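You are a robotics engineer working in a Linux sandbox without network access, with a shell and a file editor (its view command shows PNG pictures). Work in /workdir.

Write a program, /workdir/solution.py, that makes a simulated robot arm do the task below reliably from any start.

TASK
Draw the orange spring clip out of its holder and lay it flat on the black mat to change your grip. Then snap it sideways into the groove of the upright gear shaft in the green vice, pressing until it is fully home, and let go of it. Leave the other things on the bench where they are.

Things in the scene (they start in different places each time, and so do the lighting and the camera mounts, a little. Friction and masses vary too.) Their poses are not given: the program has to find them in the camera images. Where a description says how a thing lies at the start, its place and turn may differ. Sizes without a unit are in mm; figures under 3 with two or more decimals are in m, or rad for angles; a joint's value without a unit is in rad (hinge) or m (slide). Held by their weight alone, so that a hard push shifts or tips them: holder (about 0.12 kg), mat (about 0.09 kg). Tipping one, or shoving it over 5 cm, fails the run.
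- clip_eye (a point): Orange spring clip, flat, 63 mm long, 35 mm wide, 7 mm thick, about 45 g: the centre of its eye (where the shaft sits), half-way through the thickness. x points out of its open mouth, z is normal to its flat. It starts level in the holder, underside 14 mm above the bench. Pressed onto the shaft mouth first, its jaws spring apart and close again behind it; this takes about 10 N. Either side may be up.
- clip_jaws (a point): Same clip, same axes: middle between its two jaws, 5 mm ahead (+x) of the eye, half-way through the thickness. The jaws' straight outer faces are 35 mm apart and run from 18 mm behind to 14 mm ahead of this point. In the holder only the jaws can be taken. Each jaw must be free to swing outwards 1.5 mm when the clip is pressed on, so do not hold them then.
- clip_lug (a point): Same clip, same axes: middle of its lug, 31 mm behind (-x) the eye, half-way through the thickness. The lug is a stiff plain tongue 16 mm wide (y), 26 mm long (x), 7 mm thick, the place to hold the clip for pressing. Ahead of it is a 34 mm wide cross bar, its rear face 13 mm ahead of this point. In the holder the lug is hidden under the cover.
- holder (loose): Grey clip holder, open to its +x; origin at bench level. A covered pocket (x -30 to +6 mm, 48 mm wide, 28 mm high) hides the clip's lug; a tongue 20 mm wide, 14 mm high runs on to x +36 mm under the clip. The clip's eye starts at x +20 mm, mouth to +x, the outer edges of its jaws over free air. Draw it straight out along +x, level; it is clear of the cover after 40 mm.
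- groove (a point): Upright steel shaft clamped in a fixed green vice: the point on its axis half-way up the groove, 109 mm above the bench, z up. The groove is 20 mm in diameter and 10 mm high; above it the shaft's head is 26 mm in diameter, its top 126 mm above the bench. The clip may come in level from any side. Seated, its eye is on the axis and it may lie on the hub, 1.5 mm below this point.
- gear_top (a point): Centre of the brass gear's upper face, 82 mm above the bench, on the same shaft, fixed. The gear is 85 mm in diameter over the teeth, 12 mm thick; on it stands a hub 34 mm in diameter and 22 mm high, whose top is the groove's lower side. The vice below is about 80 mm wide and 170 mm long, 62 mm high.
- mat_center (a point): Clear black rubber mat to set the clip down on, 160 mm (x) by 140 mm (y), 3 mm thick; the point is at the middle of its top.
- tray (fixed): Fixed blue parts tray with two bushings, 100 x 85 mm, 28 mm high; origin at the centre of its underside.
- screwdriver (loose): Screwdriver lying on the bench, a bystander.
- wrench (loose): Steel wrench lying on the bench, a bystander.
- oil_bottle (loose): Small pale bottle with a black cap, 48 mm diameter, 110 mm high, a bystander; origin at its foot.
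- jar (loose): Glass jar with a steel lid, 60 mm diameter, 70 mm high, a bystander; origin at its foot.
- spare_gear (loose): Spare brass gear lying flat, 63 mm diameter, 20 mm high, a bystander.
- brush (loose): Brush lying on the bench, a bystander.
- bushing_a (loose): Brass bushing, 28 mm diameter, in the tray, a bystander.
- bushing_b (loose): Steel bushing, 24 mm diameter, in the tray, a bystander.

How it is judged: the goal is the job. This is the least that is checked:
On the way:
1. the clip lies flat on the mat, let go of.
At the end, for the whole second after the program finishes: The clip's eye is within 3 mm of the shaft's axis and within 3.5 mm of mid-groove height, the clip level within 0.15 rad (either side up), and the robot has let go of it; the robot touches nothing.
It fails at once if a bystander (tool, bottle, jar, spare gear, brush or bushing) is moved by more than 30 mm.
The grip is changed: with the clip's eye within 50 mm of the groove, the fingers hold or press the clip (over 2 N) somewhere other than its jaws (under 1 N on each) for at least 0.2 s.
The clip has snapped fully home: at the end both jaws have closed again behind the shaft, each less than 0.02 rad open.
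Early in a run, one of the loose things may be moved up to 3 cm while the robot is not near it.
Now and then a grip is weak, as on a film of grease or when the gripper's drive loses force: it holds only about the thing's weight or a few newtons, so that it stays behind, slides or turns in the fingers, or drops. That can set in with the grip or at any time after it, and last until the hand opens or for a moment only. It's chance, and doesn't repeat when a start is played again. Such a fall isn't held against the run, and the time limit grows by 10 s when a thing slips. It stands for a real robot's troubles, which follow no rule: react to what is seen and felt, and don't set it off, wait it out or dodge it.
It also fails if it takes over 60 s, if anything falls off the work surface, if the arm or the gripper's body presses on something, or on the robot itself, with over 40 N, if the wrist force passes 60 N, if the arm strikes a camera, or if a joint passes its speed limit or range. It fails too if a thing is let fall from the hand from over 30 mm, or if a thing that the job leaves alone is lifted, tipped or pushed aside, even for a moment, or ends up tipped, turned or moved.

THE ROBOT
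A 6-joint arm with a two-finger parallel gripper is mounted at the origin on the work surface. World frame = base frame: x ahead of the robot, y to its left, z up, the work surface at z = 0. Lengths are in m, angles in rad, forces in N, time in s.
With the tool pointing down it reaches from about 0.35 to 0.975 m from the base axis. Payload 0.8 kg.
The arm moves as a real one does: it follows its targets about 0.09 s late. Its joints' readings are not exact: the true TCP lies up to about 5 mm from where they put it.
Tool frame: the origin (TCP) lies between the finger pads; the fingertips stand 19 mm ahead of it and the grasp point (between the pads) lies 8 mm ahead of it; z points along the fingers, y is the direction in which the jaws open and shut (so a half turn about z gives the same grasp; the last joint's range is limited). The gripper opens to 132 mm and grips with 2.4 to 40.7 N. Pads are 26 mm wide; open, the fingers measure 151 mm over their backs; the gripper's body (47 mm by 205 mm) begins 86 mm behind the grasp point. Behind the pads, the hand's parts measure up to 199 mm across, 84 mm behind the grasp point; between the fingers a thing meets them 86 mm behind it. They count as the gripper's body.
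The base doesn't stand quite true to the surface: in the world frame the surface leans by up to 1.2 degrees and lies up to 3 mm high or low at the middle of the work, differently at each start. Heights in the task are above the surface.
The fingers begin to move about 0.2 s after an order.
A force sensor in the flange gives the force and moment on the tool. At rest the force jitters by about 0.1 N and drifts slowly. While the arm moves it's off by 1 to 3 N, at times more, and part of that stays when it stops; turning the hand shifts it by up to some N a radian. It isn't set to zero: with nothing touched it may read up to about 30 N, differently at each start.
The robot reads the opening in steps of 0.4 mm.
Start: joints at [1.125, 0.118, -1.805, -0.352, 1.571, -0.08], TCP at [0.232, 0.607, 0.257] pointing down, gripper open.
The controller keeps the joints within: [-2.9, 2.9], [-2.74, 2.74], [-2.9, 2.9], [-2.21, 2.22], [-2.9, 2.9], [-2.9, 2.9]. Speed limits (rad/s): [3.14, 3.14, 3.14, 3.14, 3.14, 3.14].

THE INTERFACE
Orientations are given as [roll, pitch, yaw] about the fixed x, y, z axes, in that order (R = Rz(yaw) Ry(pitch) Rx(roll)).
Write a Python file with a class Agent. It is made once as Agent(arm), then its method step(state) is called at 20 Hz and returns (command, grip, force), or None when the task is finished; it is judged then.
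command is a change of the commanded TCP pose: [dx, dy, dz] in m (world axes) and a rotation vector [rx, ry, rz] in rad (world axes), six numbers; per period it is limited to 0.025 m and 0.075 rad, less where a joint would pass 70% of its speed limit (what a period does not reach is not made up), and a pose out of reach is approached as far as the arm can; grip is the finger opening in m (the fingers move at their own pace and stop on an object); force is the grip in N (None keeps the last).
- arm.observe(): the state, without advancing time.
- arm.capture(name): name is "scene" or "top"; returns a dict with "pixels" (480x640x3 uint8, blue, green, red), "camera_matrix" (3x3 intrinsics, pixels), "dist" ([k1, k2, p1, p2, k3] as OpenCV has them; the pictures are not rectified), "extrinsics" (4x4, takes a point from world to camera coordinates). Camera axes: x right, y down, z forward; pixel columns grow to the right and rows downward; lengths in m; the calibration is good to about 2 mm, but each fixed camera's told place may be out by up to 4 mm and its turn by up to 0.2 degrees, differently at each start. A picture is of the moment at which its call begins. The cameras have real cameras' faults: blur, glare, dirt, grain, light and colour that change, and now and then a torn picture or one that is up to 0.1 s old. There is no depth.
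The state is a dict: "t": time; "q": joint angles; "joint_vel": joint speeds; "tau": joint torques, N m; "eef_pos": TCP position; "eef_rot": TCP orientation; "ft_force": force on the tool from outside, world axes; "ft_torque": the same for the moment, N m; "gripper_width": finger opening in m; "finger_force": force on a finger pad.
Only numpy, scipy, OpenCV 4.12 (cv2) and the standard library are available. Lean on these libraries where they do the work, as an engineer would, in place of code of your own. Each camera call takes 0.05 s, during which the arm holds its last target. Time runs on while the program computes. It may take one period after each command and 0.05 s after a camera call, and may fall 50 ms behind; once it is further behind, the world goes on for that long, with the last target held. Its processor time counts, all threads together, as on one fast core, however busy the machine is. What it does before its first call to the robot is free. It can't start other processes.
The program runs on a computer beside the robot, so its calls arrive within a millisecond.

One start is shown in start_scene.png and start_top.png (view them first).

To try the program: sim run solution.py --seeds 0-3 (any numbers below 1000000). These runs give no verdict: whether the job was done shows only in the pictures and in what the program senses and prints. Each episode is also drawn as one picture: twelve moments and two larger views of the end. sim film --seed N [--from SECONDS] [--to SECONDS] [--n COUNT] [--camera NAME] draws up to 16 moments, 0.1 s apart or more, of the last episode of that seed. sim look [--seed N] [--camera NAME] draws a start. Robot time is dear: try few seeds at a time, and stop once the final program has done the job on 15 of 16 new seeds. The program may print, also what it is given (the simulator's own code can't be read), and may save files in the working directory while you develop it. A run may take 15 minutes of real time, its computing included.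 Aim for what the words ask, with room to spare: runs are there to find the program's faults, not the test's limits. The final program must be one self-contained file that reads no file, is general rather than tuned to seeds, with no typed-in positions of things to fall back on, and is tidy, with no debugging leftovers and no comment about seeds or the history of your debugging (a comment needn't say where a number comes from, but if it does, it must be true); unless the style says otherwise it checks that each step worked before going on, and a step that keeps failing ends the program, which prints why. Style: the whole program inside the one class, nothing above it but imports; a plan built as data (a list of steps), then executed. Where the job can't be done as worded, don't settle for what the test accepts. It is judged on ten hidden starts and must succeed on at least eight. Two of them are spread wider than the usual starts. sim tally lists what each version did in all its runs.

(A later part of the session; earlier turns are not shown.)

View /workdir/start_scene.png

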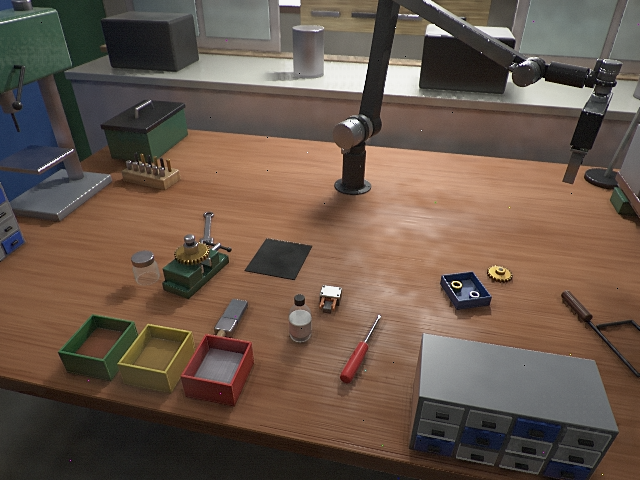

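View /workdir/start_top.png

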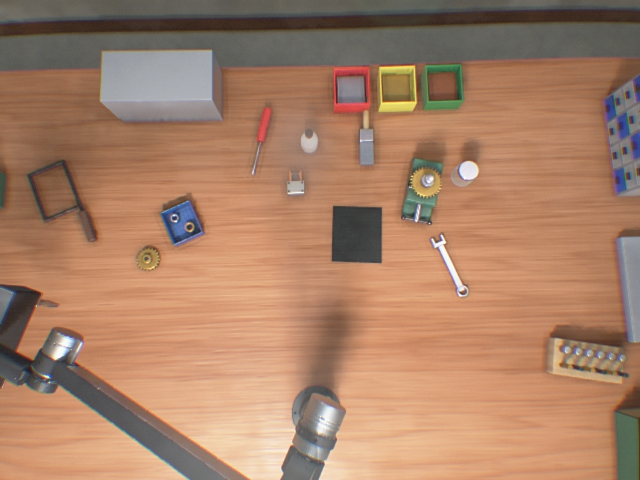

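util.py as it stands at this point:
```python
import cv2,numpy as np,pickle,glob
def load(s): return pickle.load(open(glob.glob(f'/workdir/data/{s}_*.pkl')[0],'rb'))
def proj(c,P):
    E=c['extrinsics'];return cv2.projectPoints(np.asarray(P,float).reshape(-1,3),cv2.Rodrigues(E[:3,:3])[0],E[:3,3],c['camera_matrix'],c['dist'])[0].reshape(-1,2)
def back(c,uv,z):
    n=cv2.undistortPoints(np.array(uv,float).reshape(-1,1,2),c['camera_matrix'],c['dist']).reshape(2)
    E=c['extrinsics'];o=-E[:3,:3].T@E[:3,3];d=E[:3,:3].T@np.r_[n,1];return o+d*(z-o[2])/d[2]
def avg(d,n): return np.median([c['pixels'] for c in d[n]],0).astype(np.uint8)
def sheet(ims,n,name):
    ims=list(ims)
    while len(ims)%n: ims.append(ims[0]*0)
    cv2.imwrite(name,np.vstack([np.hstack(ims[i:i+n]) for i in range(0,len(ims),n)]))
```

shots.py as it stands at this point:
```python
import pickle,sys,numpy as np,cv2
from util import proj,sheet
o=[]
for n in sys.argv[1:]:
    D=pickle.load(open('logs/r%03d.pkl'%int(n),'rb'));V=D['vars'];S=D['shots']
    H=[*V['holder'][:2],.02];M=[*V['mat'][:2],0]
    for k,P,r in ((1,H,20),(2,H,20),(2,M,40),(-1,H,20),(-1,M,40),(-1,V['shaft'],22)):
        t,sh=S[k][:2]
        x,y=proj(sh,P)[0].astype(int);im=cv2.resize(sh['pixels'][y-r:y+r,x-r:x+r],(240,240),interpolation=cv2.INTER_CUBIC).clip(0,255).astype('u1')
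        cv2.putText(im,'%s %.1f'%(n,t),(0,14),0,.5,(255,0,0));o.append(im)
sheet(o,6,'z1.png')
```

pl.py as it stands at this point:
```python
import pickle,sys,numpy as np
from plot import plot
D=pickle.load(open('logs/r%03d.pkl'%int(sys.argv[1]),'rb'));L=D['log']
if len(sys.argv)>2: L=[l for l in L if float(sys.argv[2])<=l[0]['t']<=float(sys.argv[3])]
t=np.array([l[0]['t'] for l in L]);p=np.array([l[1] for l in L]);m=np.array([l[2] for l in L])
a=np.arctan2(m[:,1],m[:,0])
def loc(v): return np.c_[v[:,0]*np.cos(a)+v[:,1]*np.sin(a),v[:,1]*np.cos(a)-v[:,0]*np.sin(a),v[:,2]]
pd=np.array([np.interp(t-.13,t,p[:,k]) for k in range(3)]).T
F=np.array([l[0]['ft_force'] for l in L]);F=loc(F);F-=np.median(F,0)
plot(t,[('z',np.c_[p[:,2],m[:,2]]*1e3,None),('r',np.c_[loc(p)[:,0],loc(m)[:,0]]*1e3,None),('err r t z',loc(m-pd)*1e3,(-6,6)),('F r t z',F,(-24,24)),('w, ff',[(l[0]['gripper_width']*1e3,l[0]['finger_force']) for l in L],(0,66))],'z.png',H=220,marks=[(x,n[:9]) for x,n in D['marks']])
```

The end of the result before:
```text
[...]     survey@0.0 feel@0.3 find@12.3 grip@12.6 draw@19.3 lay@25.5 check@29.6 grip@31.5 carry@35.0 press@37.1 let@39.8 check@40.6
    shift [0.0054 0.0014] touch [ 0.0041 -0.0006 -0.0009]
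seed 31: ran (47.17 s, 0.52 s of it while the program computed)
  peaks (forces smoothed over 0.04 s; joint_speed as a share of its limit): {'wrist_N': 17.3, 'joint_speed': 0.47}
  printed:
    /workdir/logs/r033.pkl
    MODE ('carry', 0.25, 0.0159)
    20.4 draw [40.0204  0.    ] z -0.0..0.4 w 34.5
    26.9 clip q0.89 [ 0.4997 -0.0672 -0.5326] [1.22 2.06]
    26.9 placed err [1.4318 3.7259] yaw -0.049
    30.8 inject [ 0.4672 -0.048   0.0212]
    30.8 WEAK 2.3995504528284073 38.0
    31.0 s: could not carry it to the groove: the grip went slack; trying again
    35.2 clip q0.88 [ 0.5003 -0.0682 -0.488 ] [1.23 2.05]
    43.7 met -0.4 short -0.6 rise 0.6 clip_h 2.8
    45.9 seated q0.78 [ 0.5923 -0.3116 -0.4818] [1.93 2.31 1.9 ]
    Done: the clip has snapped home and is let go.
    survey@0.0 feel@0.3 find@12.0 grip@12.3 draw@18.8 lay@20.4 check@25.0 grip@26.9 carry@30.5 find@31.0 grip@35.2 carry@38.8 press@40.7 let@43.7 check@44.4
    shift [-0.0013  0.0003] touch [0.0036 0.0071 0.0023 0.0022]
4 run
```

```bash
cd /workdir; python3 -c "import ast;t=ast.parse(open('solution.py').read());print([type(n).__name__ for n in t.body])"; md5sum solution.py; sed -n '500,$p' solution.py; sim run solution.py --seeds 5000-5007
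```

```text
['Import', 'Import', 'ImportFrom', 'ImportFrom', 'ClassDef']
a1efe102f4217791ec098df5d7e84810  solution.py

    def touch_down(self, lowest, speed):
        """Lower the hand until it touches and return the height."""
        forces, heights = [self.state["ft_force"][2]], [self.tip[2]]
        while True:
            self.require(self.target[2] > lowest, "nothing was felt below the hand")
            # The target leads only a little, which keeps the touch light.
            if self.tip[2] - self.target[2] < 0.13 * speed + 0.002 or len(forces) % 4 == 0:
                self.target = self.target - speed * self.DT * self.UP
            yield from self.wait(self.DT)
            forces.append(self.state["ft_force"][2])
            heights.append(self.tip[2])
            if len(forces) > 3:
                load = np.array(forces[-2:]) - np.median(forces[-16:-2])
                stalled = abs(heights[-3] - heights[-1]) < 0.0005
                if load[-1] > 6 or stalled and load.mean() > 1.6:
                    break
        self.target = np.array([*self.target[:2], self.tip[2]])
        return self.tip[2]

    def time_for(self, distance, speed, turn=0.0):
        """How long an eased move takes; its peak speed is 1.875 times its mean."""
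        least = 0.35 if distance > 0.002 else 0.15
        return max(1.875 * distance / speed, 1.875 * abs(turn) / 1.45, np.sqrt(distance / 0.18), least)

    @staticmethod
    def ease(share):
        """Minimum jerk: an abrupt stop would leave the base joint rattling in its backlash."""
        u = np.clip(share, 0, 1)
        return u ** 3 * (10 - 15 * u + 6 * u * u)

    # ------------------------------------------------------------------ geometry

    @staticmethod
    def unit(angle):
        return np.array([np.cos(angle), np.sin(angle), 0.0])

    @staticmethod
    def wrap(angle):
        return (angle + np.pi) % (2 * np.pi) - np.pi

    @staticmethod
    def azimuth(point):
        return np.arctan2(point[1], point[0])

    def along(self, pose, distance):
        return pose[:2] + distance * self.unit(pose[2])[:2]

    def local(self, pose, point):
        return np.array([(point[..., :2] - pose[:2]) @ self.unit(pose[2] + a)[:2] for a in (0, np.pi / 2)])

    def on_mat(self, point, margin):
        return bool(np.all(np.abs(self.local(self.mat, point)) < np.array([0.08, 0.07]) - margin))

    def within_wrist(self, yaw, point):
        base = self.azimuth(point)
        return base + np.clip(self.wrap(yaw - base), -self.WRIST_TURN, self.WRIST_TURN)

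    def hand_yaw(self, pose):
        """The hand faces the way the clip does, or the opposite way if the wrist cannot turn so far."""
        turn = self.wrap(pose[2] - self.azimuth(pose))
        return self.azimuth(pose) + (turn if abs(turn) < self.WRIST_TURN else self.wrap(turn + np.pi))

    def surface(self, point):
        """Bench height: a plane through the touches so far, drawn towards level where they say nothing."""
        if not self.touches:
            return 0.0
        touches = np.array(self.touches)
        scale = np.array([0.004, 0.012, 0.012])
        rows = np.c_[np.ones(len(touches)), touches[:, :2] - self.WORKSPACE[0]] * scale
        plane = np.linalg.solve(rows.T @ rows + 1e-6 * np.eye(3), rows.T @ touches[:, 2]) * scale
        return plane @ np.r_[1, np.subtract(point, self.WORKSPACE[0])]

    # ------------------------------------------------------------------ finding things

    def look_at(self, point, side=1):
        """Empty the hand, move it out of the camera's line to the point, and take a picture."""
        if self.state["gripper_width"] < 0.03:
            self.opening = 0.04
        radius = np.clip(np.hypot(*point), 0.42, 0.7)
        angle = self.azimuth(point) + side * np.copysign(0.17 / radius, point[1])
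        spot = radius * self.unit(angle)[:2]
        yield from self.travel([*spot, self.surface(spot) + self.CRUISE], self.within_wrist(self.yaw, spot))
        yield from self.wait(0.1)
        return (yield from self.photograph(3))

    def find_mat(self, shot, centre, reach):
        """Update the mat's pose; say whether it was seen well enough for that."""
        quality, pose, (around, mat) = self.fit(shot, "mat", self.search(shot, "mat", centre, reach)[0][1])
        seen = quality > 0.55 and mat[2] < around[2]
        if seen:
            self.mat = pose
        return seen

    def find_holder(self, shot, centre, reach):
        """Of the best matches, take the one with a dark grey tongue between orange jaws."""
        rated = []
        for score, pose in self.search(shot, "holder", centre, reach, count=4):
            quality, pose, colours = self.fit(shot, "holder", pose)
            ground, tongue, jaws, cover, _ = colours[:, :2].sum(axis=1)
            greyness = np.clip((ground - tongue) / max(ground - cover, 0.1), 0, 1)
            darkness = np.clip(colours[3, 2] - colours[1, 2], -0.07, 0.07)
            rated.append((score + 0.3 * (quality + greyness) + 0.5 * np.clip(jaws - ground, -0.2, 0.2)
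                          + 2.5 * darkness, pose))
        rating, pose = max(rated, key=lambda entry: entry[0])
        self.require(rating > 1.15, "the holder is not to be seen")
        self.holder, self.clip = pose, pose.copy()

    def identify_clip(self, shot):
        """Work out where the clip is now: lying loose, on the shaft or in the holder."""
        if self.where == "laid":
            self.find_mat(shot, self.mat[:2], 0.04)
        if self.find_loose_clip(shot):
            return True
        if self.has_lain:
            self.where = "shaft"
            return self.is_seated(shot)
        if np.linalg.norm(self.last_seen - self.holder[:2]) > 0.06:
            return False
        self.find_holder(shot, self.holder[:2], 0.06)
        self.where = "holder"
        return True

    def find_loose_clip(self, shot):
        """Look on the mat, then among what has changed around the place where the clip last was."""
        for centre, reach, ground in ((self.mat[:2], 0.05, "black"), (self.last_seen, 0.16, "wood")):
            picture = shot if ground == "black" else self.newly_orange(shot)
            for score, pose in self.search(picture, "clip", centre, reach, ground, count=2):
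                level = self.MAT_TOP if self.on_mat(pose, 0.0) else 0.0
                quality, pose, (around, clip) = self.fit(picture, "clip", pose, level)
                alike = quality > 0.72 or quality > 0.52 and score > 0.62
                if alike and sum(clip - around) > 0.15 and np.linalg.norm(pose[:2] - self.shaft[:2]) > 0.05:
                    self.clip, self.where = pose, self.classify(pose)
                    return True
        return False

    def classify(self, pose):
        drawn, aside = self.local(self.holder, pose)
        if not self.has_lain and -0.01 < drawn < self.LEAST_DRAW and abs(aside) < 0.01:
            return "holder"
        self.has_lain |= all(self.on_mat(self.along(pose, x), 0.018) for x in (-0.034, 0.019))
        within_turn = abs(self.wrap(pose[2] - self.azimuth(pose))) < self.WRIST_TURN
        return "flat" if self.has_lain and within_turn else "astray"

    def is_seated(self, shot):
        """True if something orange and clip-shaped has appeared around the shaft."""
        pose = np.array([*self.shaft[:2], self.heading])
        _, pose, (around, clip, _) = self.fit(self.newly_orange(shot), "seated", pose)
        return sum(clip - around) > 0.1 and np.linalg.norm(pose[:2] - self.shaft[:2]) < 0.006

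    # ------------------------------------------------------------------ pictures

    def photograph(self, frames=5):
        """Several overhead frames merged, which removes grain and torn frames."""
        shots = [self.arm.capture("top") for _ in range(frames)]
        stack = [shot["pixels"] for shot in shots]
        total = np.sum(stack, axis=0, dtype=np.float32)
        pixels = (total - np.maximum.reduce(stack) - np.minimum.reduce(stack)) / (frames - 2)
        extrinsics = shots[0]["extrinsics"]
        self.camera = -extrinsics[:3, :3].T @ extrinsics[:3, 3]
        yield from self.wait(self.DT)
        return dict(shots[0], pixels=pixels)

    def newly_orange(self, shot):
        """A picture of plain wood, with orange where the view has changed to the clip's colour."""
        bench = (*self.WORKSPACE, 0.02, 0.0)
        wood = np.median(self.plan_view(shot, *bench)[0], axis=(0, 1))
        clip = self.features(np.minimum(wood * self.ORANGE_TO_WOOD, 255))
        now, shares = self.features(shot["pixels"]), []
        for reference in self.references:
            light = wood / np.median(self.plan_view(reference, *bench)[0], axis=(0, 1))
            then = self.features(reference["pixels"] * light)
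            way = clip - then
            change = np.einsum("ijk,ijk->ij", now - then, way) / (np.einsum("ijk,ijk->ij", way, way) + 0.01)
            shares.append(change)
        share = np.clip(np.minimum.reduce(shares), 0, 1.2)[..., None]
        plain, orange = (np.float32(self.COLOURS[name]) for name in ("wood", "orange"))
        return dict(shot, pixels=plain + share * (orange - plain))

    def slope_of_view(self, point):
        """How far a thing seen at this point lies aside per unit of error in its assumed height."""
        return (self.camera[:2] - point) / self.camera[2]

    def plan_view(self, shot, centre, reach, pitch, z):
        """The picture resampled on a level grid at height z, and that grid."""
        counts = np.round(np.broadcast_to(reach, 2) / pitch)
        axes = [c + pitch * np.arange(-n, n + 1) for c, n in zip(centre, counts)]
        grid = np.stack(np.meshgrid(*axes, indexing="ij"), -1)
        extrinsics, matrix = shot["extrinsics"], shot["camera_matrix"]
        corner = extrinsics @ [*(grid[0, 0] - self.shift), z, 1]
        to_camera = np.c_[pitch * extrinsics[:3, 1], pitch * extrinsics[:3, 0], corner[:3]]
        maps = cv2.initUndistortRectifyMap(matrix, shot["dist"], np.linalg.inv(to_camera), np.eye(3),
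                                           grid.shape[1::-1], cv2.CV_32FC1)
        return cv2.remap(shot["pixels"], *maps, cv2.INTER_LINEAR, borderMode=cv2.BORDER_REPLICATE), grid

    @staticmethod
    def coverage(layers, pose, points_at):
        """The blurred share of ground and of each layer at each point; points_at(z) follows the rays."""
        cos, sin = np.cos(pose[2]), np.sin(pose[2])
        shares, free = [], 1.0
        for _, heights, shapes in reversed(layers):
            distance = np.inf
            for height in heights:
                x, y = np.moveaxis(1000 * (points_at(height / 1000) - pose[:2]), -1, 0)
                x, y = cos * x + sin * y, cos * y - sin * x
                for kind, *v in shapes:
                    if kind == "disc":
                        outside = np.hypot(x - v[0], y - v[1]) - v[2]
                    else:
                        outside = np.maximum(np.maximum(v[0] - x, x - v[1]), np.maximum(v[2] - y, y - v[3]))
                    distance = np.minimum(distance, outside)
            inside = 0.5 - 0.5 * np.tanh(distance / 2.4)
            shares.append(free * inside)
            free = free * (1 - inside)
        return np.stack([free] + shares[::-1], -1)

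    @staticmethod
    def features(bgr):
        """Two colour ratios, which the lighting hardly changes, and a little brightness."""
        blue, green, red = np.moveaxis(np.log(np.maximum(bgr, 0, dtype=np.float32) + 12), -1, 0)
        return np.stack([red - green, green - blue, 0.25 * green], -1)

    def search(self, shot, name, centre, reach, ground="wood", count=1):
        """The best (score, pose) matches of a model at any turn."""
        model = self.MODELS[name]
        window = (centre, np.add(reach, model["radius"]), model["pitch"], self.surface(centre) + model["z"])
        view, grid = self.plan_view(shot, *window)
        view = self.features(view)
        n = round(model["radius"] / model["pitch"])
        patch = np.stack(np.meshgrid(*[model["pitch"] * np.arange(-n, n + 1)] * 2, indexing="ij"), -1)
        palette = np.array([self.COLOURS[ground]] + [self.COLOURS[layer[0]] for layer in model["layers"]])
        poses = [np.r_[-model["middle"] * self.unit(a)[:2], a]
                 for a in np.linspace(-np.pi, np.pi, model["turns"], endpoint=False)]
        templates = [self.features(self.coverage(model["layers"], p, lambda _: patch) @ palette) for p in poses]
        scores = np.array([cv2.matchTemplate(view, t, cv2.TM_CCOEFF_NORMED) for t in templates])
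        found = []
        for _ in range(count):
            k, i, j = np.unravel_index(scores.argmax(), scores.shape)
            found.append((float(scores[k, i, j]), poses[k] + [*grid[i + n, j + n], 0]))
            scores[:, max(i - n // 2, 0):i + n // 2 + 1, max(j - n // 2, 0):j + n // 2 + 1] = -1
        return found

    def fit(self, shot, name, pose, level=0.0):
        """Refine a pose to a fraction of a pixel, with each layer free to take any colour.

        Returns the share of the patch explained, the pose, and the features of ground and layers.
        """
        model = self.MODELS[name]
        centre, radius = self.along(pose, model["middle"]), model["radius"]
        base = self.surface(centre) + level
        window = (centre, radius, radius / 23, base + model["z"])
        view, grid = self.plan_view(shot, *window)
        keep = np.linalg.norm(grid - centre, axis=-1) < radius
        view, grid = view[keep], grid[keep]
        slope = (grid - self.camera[:2]) / (window[3] - self.camera[2])
        weights = np.array([[0.25, 0.25, 0.25], [-0.8, 0.0, 0.8], [-0.5, 1.0, -0.5]]).T

        def explain(p):
            shares = self.coverage(model["layers"], p, lambda z: grid + slope * (z - model["z"]))
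            design = np.c_[shares, shares[:, :1] * (grid - centre) / radius]
            colours = np.linalg.solve(design.T @ design + 1e-6 * np.eye(design.shape[1]), design.T @ view)
            return ((view - design @ colours) @ weights).ravel(), colours[:-2]

        best = least_squares(lambda p: explain(p)[0], pose, x_scale=[0.001, 0.001, 0.03],
                             method="lm", max_nfev=12, xtol=1e-4, ftol=1e-4)
        quality = 1 - 2 * best.cost / ((view @ weights).var(axis=0).sum() * len(view))
        return quality, best.x, self.features(explain(best.x)[1])
seed 5000: ran (38.27 s, 0.57 s of it while the program computed)
  peaks (forces smoothed over 0.04 s; joint_speed as a share of its limit): {'wrist_N': 18.69, 'joint_speed': 0.47}
  printed:
    Done: the clip has snapped home and is let go.
seed 5001: ran (39.24 s, 0.59 s of it while the program computed)
  peaks (forces smoothed over 0.04 s; joint_speed as a share of its limit): {'wrist_N': 19.05, 'joint_speed': 0.47}
  printed:
    Done: the clip has snapped home and is let go.
seed 5002: ran (40.45 s, 0.55 s of it while the program computed)
  peaks (forces smoothed over 0.04 s; joint_speed as a share of its limit): {'wrist_N': 19.93, 'joint_speed': 0.47}
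  printed:
    Done: the clip has snapped home and is let go.
seed 5003: ran (38.0 s, 0.6 s of it while the program computed)
  peaks (forces smoothed over 0.04 s; joint_speed as a share of its limit): {'wrist_N': 19.51, 'joint_speed': 0.47}
  printed:
    Done: the clip has snapped home and is let go.
seed 5004: ran (38.9 s, 0.5 s of it while the program computed)
  peaks (forces smoothed over 0.04 s; joint_speed as a share of its limit): {'wrist_N': 20.08, 'joint_speed': 0.47}
  printed:
    Done: the clip has snapped home and is let go.
seed 5005: ran (38.83 s, 0.53 s of it while the program computed)
  peaks (forces smoothed over 0.04 s; joint_speed as a share of its limit): {'wrist_N': 17.6, 'joint_speed': 0.47}
  printed:
    Done: the clip has snapped home and is let go.
seed 5006: ran (37.52 s, 0.72 s of it while the program computed)
  peaks (forces smoothed over 0.04 s; joint_speed as a share of its limit): {'wrist_N': 18.54, 'joint_speed': 0.47}
  printed:
    Done: the clip has snapped home and is let go.
seed 5007: ran (39.47 s, 0.67 s of it while the program computed)
  peaks (forces smoothed over 0.04 s; joint_speed as a share of its limit): {'wrist_N': 17.58, 'joint_speed': 0.47}
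  printed:
    Done: the clip has snapped home and is let go.
seed 5000 drawn, picture: /workdir/pics/film_69_5000.png
seed 5001 drawn, picture: /workdir/pics/film_69_5001.png
seed 5002 drawn, picture: /workdir/pics/film_69_5002.png
seed 5003 drawn, picture: /workdir/pics/film_69_5003.png
seed 5004 drawn, picture: /workdir/pics/film_69_5004.png
seed 5005 drawn, picture: /workdir/pics/film_69_5005.png
seed 5006 drawn, picture: /workdir/pics/film_69_5006.png
seed 5007 drawn, picture: /workdir/pics/film_69_5007.png
8 run
```

```bash
cd /workdir; sim run solution.py --seeds 5008-5015 | grep -v drawn; python3 -c "
import cv2,glob,numpy as np
from util import sheet
o=[];p=[]
for s in range(5000,5016):
    im=cv2.imread(sorted(glob.glob(f'pics/film_*_{s}.png'))[-1]);h=im.shape[0]-450
    a=cv2.resize(im[h+110:h+300,130:480],None,fx=1.1,fy=1.1,interpolation=cv2.INTER_CUBIC);cv2.putText(a,str(s),(0,14),0,.5,(0,0,0));o.append(a)
    b=im[h+150:h+330,700:960];hs=cv2.cvtColor(cv2.GaussianBlur(b,(0,0),2),cv2.COLOR_BGR2HSV);m=((hs[...,0]>45)&(hs[...,0]<90)&(hs[...,1]>50)).astype('u1');m[145:]=0
    n,l,st,c=cv2.connectedComponentsWithStats(m);x,y=c[1+st[1:,4].argmax()].astype(int)+[700,h+150]
    b=cv2.resize(im[y-52:y+18,x-35:x+35],(300,300),interpolation=cv2.INTER_CUBIC);cv2.putText(b,str(s),(0,14),0,.5,(255,255,255));p.append(b)
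sheet(o,4,'z0.png');sheet(p,4,'z1.png')"; sim tally solution.py; md5sum solution.py
```

View /workdir/z0.png

View /workdir/z1.png

```text
seed 5008: ran (38.39 s, 0.59 s of it while the program computed)
  peaks (forces smoothed over 0.04 s; joint_speed as a share of its limit): {'wrist_N': 20.16, 'joint_speed': 0.47}
  printed:
    Done: the clip has snapped home and is let go.
seed 5009: ran (39.95 s, 0.6 s of it while the program computed)
  peaks (forces smoothed over 0.04 s; joint_speed as a share of its limit): {'wrist_N': 17.07, 'joint_speed': 0.47}
  printed:
    Done: the clip has snapped home and is let go.
seed 5010: ran (40.29 s, 0.59 s of it while the program computed)
  peaks (forces smoothed over 0.04 s; joint_speed as a share of its limit): {'wrist_N': 17.83, 'joint_speed': 0.47}
  printed:
    Done: the clip has snapped home and is let go.
seed 5011: ran (49.09 s, 0.64 s of it while the program computed)
  peaks (forces smoothed over 0.04 s; joint_speed as a share of its limit): {'wrist_N': 18.17, 'joint_speed': 0.47}
  printed:
    32.4 s: could not carry it to the groove: the grip went slack; trying again
    Done: the clip has snapped home and is let go.
seed 5012: ran (37.06 s, 0.56 s of it while the program computed)
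  peaks (forces smoothed over 0.04 s; joint_speed as a share of its limit): {'wrist_N': 17.93, 'joint_speed': 0.47}
  printed:
    Done: the clip has snapped home and is let go.
seed 5013: ran (38.39 s, 0.59 s of it while the program computed)
  peaks (forces smoothed over 0.04 s; joint_speed as a share of its limit): {'wrist_N': 18.59, 'joint_speed': 0.47}
  printed:
    Done: the clip has snapped home and is let go.
seed 5014: ran (38.23 s, 0.53 s of it while the program computed)
  peaks (forces smoothed over 0.04 s; joint_speed as a share of its limit): {'wrist_N': 19.67, 'joint_speed': 0.47}
  printed:
    Done: the clip has snapped home and is let go.
seed 5015: ran (39.48 s, 0.53 s of it while the program computed)
  peaks (forces smoothed over 0.04 s; joint_speed as a share of its limit): {'wrist_N': 21.02, 'joint_speed': 0.47}
  printed:
    Done: the clip has snapped home and is let go.
8 run
version 1, collect.py: 24 runs, on seeds 0-23; peak wrist force 3 N, highest fall 0 mm, largest shift of a thing to be left alone 0 mm
version 2, exp.py: 1 runs, on seeds 0; peak wrist force 11 N, highest fall 0 mm, largest shift of a thing to be left alone 0 mm
version 3, exp2.py: 1 runs, on seeds 1; peak wrist force 3 N, highest fall 0 mm, largest shift of a thing to be left alone 0 mm
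version 4, dbg.py: 1 runs, on seeds 0; peak wrist force 23 N, highest fall 0 mm, largest shift of a thing to be left alone 0 mm
version 5, dbg.py: 4 runs, on seeds 0-3; peak wrist force 18 N, highest fall 4 mm, largest shift of a thing to be left alone 287 mm
version 6, dbg.py: 4 runs, on seeds 0-3; peak wrist force 20 N, highest fall 0 mm, largest shift of a thing to be left alone 9 mm
version 7, dbg.py: 8 runs, on seeds 4-11; peak wrist force 21 N, highest fall 0 mm, largest shift of a thing to be left alone 2 mm
version 8, dbg.py: 4 runs, on seeds 12-15; peak wrist force 24 N, highest fall 102 mm, largest shift of a thing to be left alone 0 mm
version 9, dbg.py: 10 runs, on seeds 20-27,93,114; peak wrist force 19 N, highest fall 0 mm, largest shift of a thing to be left alone 3 mm
version 10, dbg.py: 4 runs, on seeds 28-31; peak wrist force 18 N, highest fall 0 mm, largest shift of a thing to be left alone 18 mm
version 11, solution.py as it stands: 16 runs, on seeds 5000-5015; peak wrist force 21 N, highest fall 0 mm, largest shift of a thing to be left alone 1 mm
a1efe102f4217791ec098df5d7e84810  solution.py
Traceback (most recent call last):
  File "<string>", line 9, in <module>
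    n,l,st,c=cv2.connectedComponentsWithStats(m);x,y=c[1+st[1:,4].argmax()].astype(int)+[700,h+150]
                                                         ~~~~~~~~~~~~~~~^^
ValueError: attempt to get argmax of an empty sequence
```

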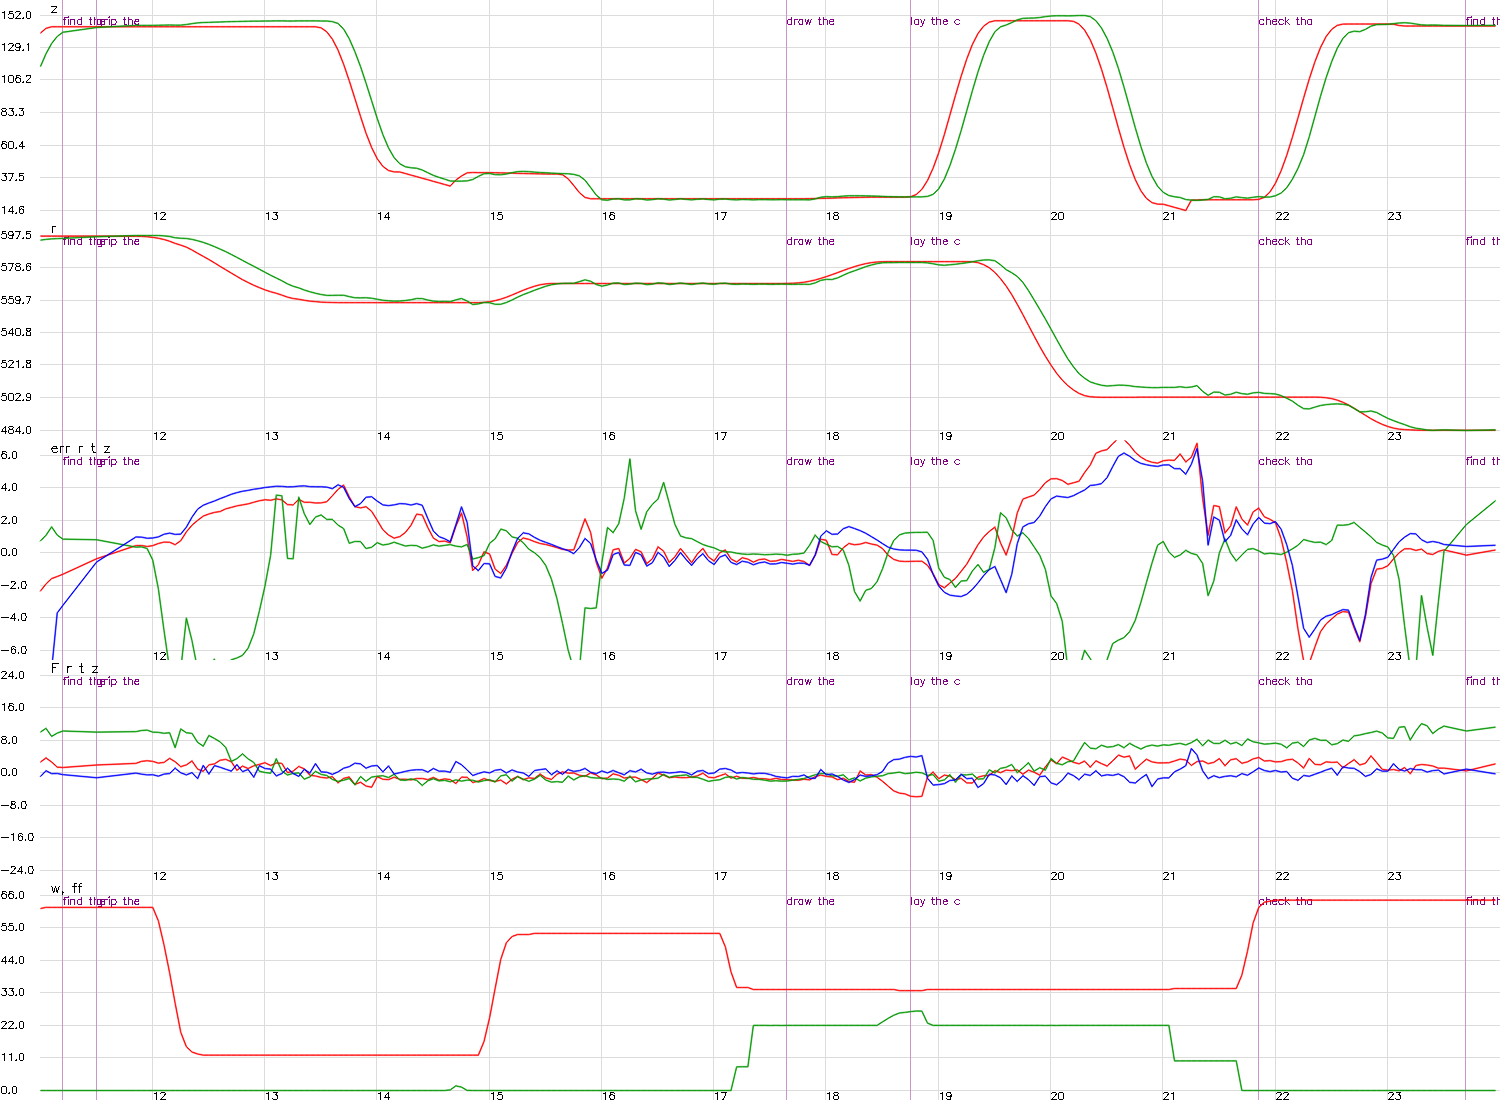

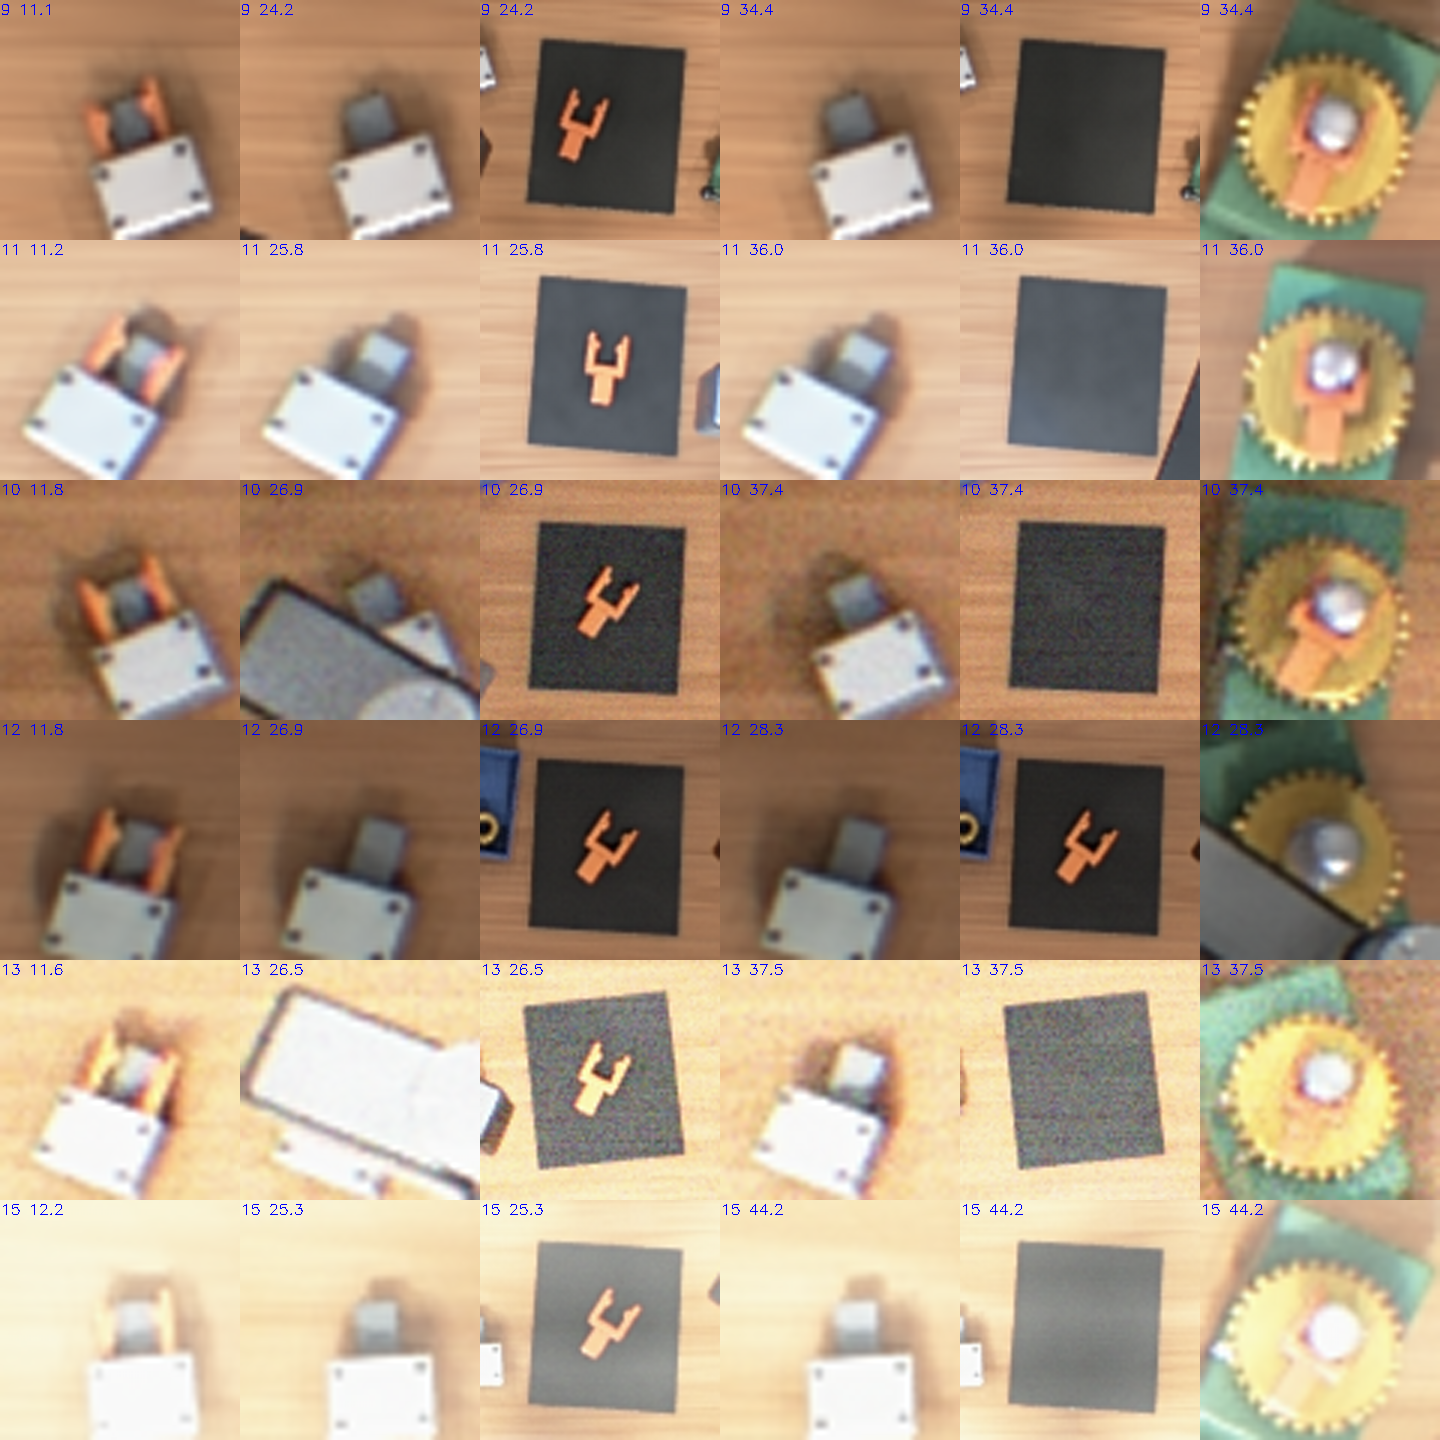

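```bash
cd /workdir; rm -f z0.png z1.png z.png; python3 -c "
import cv2,glob,numpy as np
from util import sheet
o=[]
for s in range(5000,5016):
    im=cv2.imread(sorted(glob.glob(f'pics/film_*_{s}.png'))[-1]);h=im.shape[0]-450
    a=cv2.resize(im[h+120:h+270,300:460],None,fx=2.4,fy=2.4,interpolation=cv2.INTER_CUBIC);cv2.putText(a,str(s),(0,14),0,.5,(0,0,0));o.append(a)
sheet(o,4,'z0.png')"; python3 shots.py 30 31 32 33; python3 pl.py 30 19 26
```

View /workdir/z0.png

View /workdir/z1.png

View /workdir/z.png

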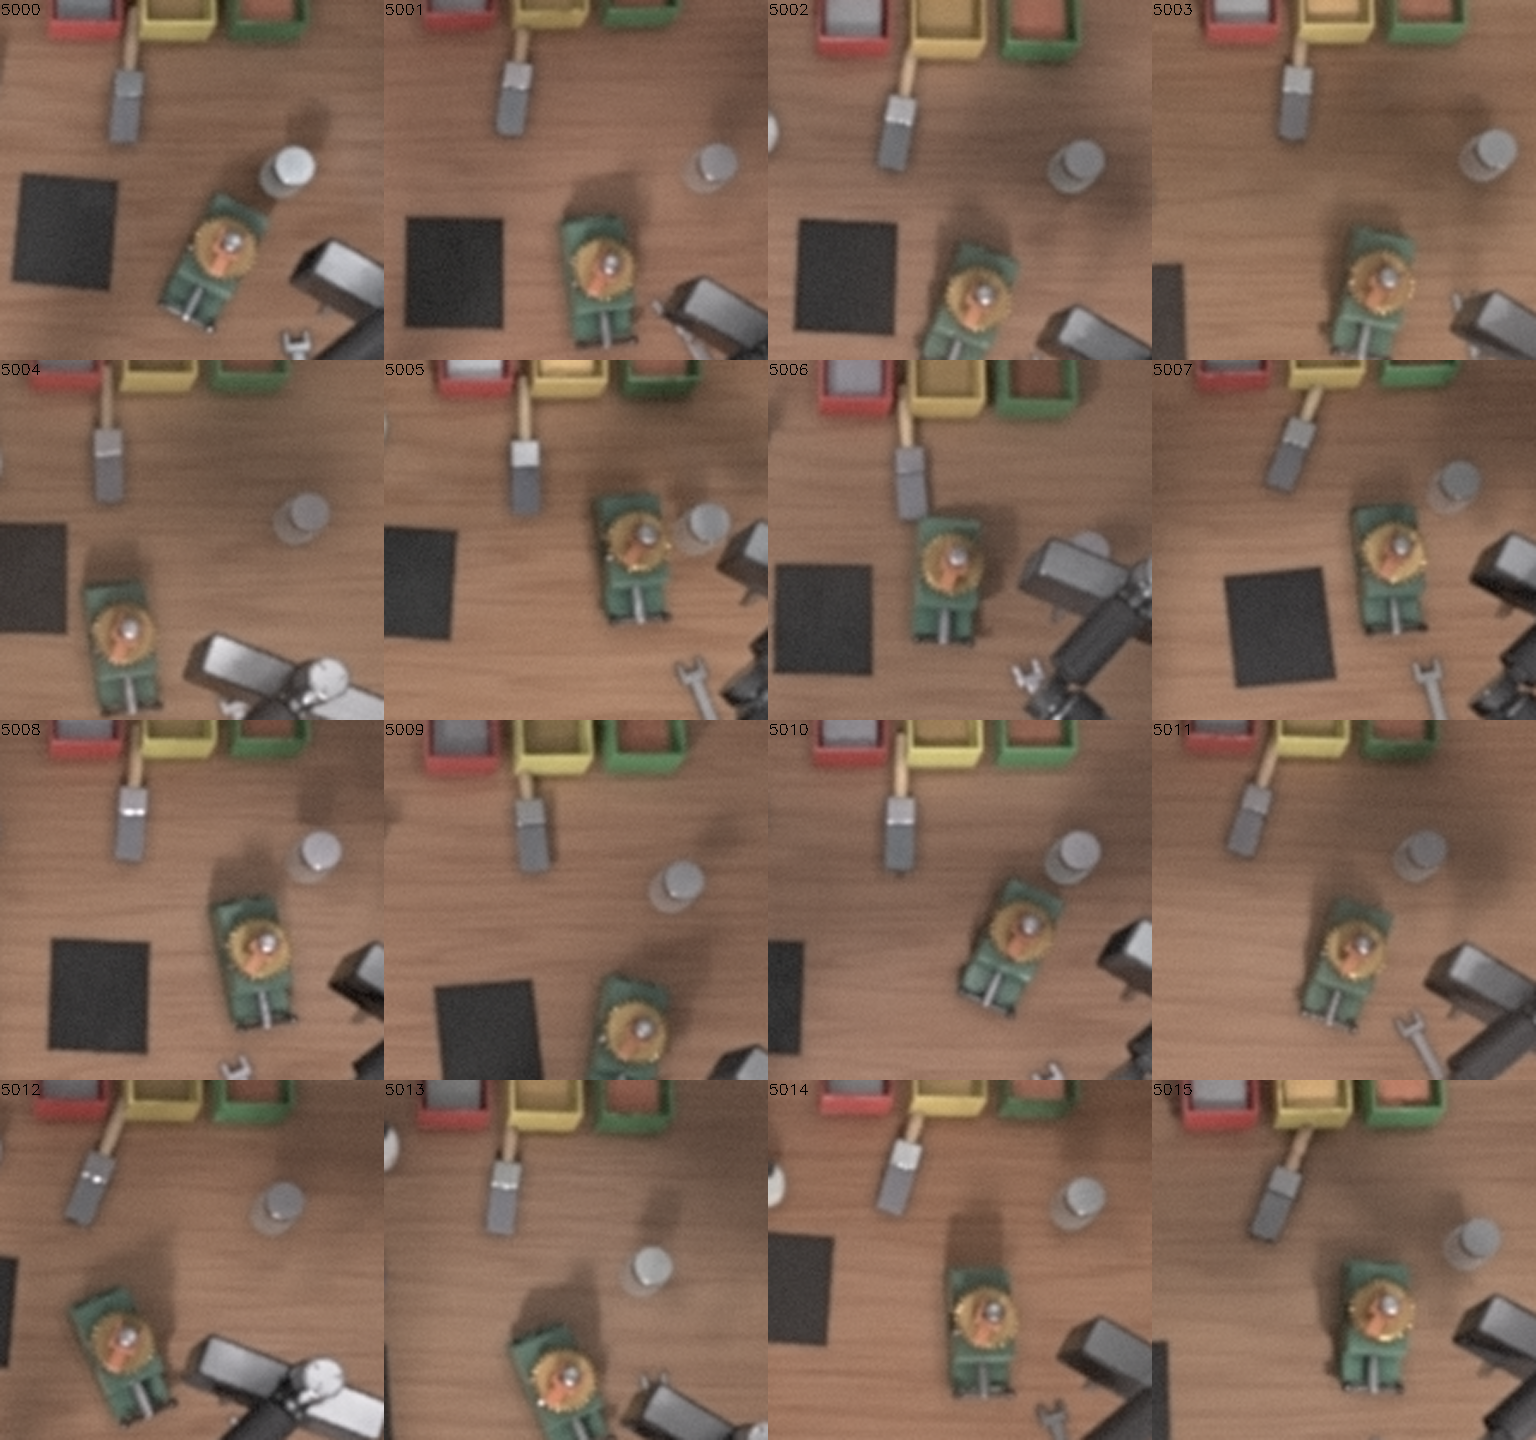

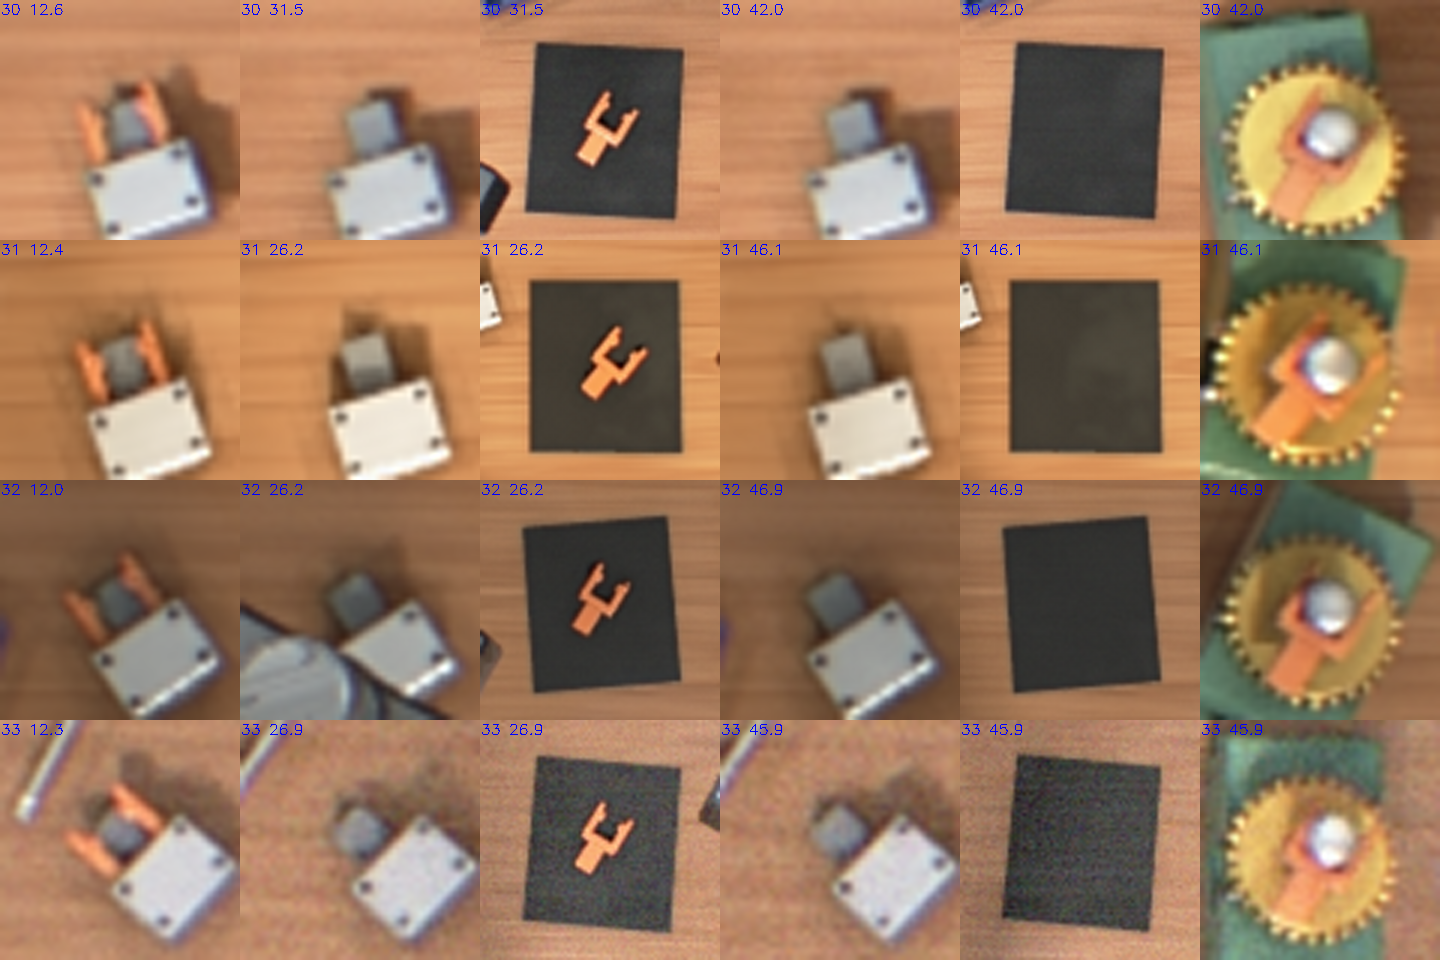

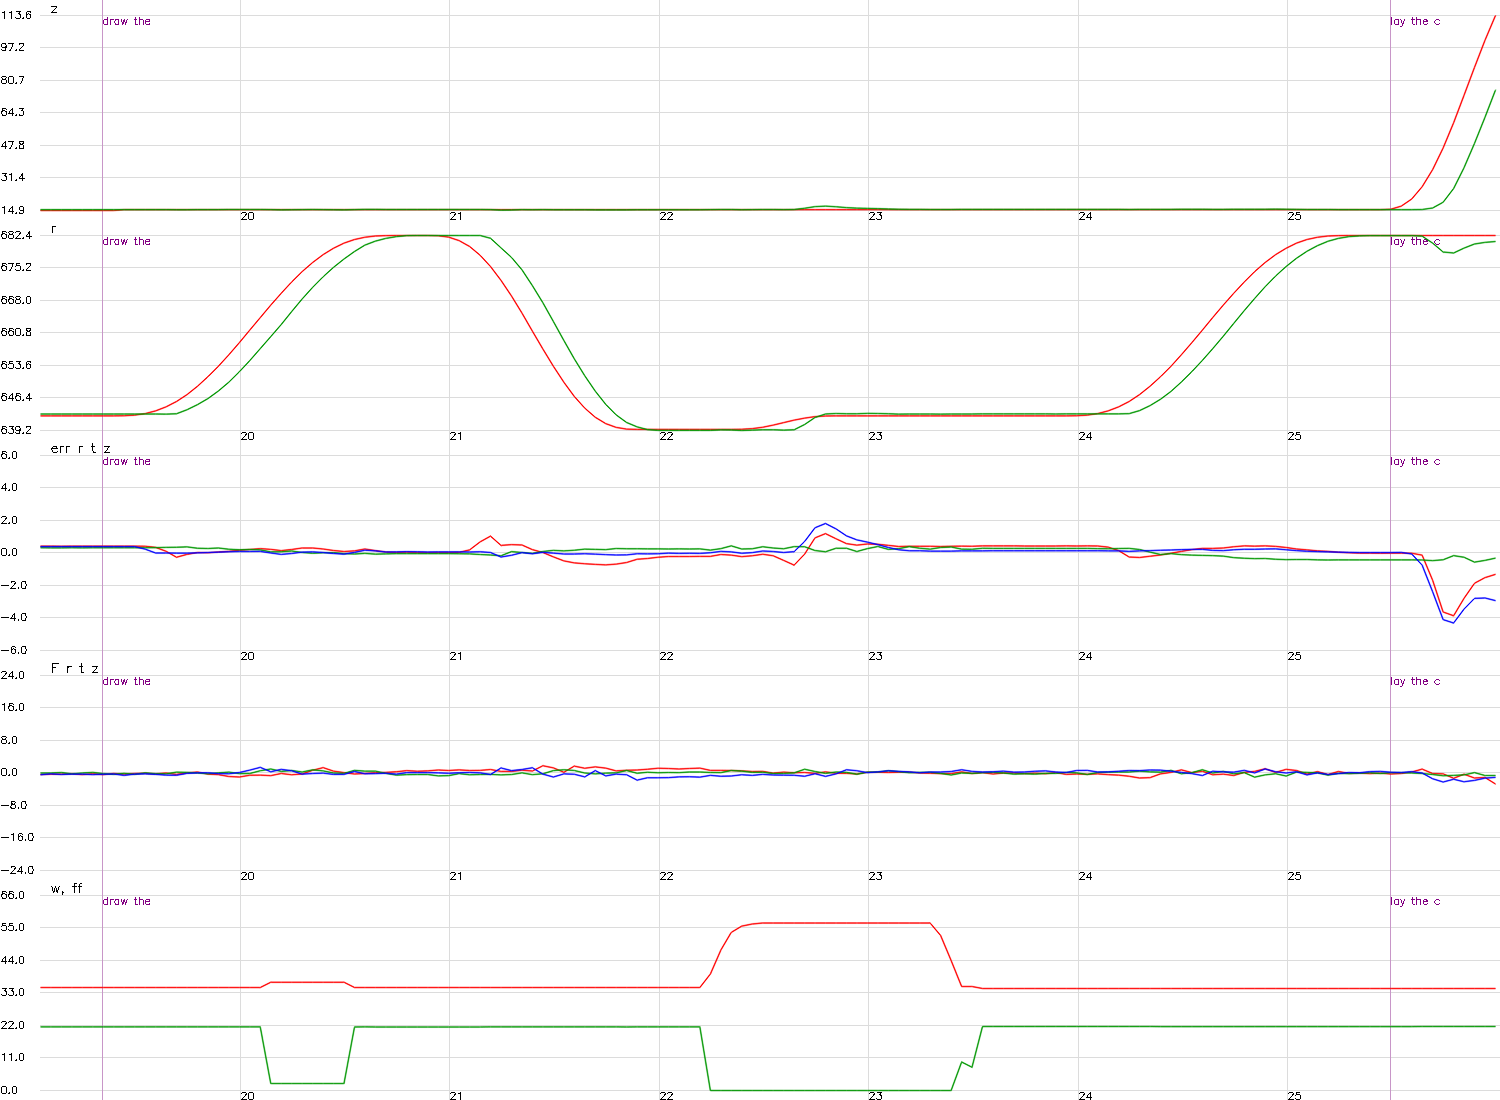

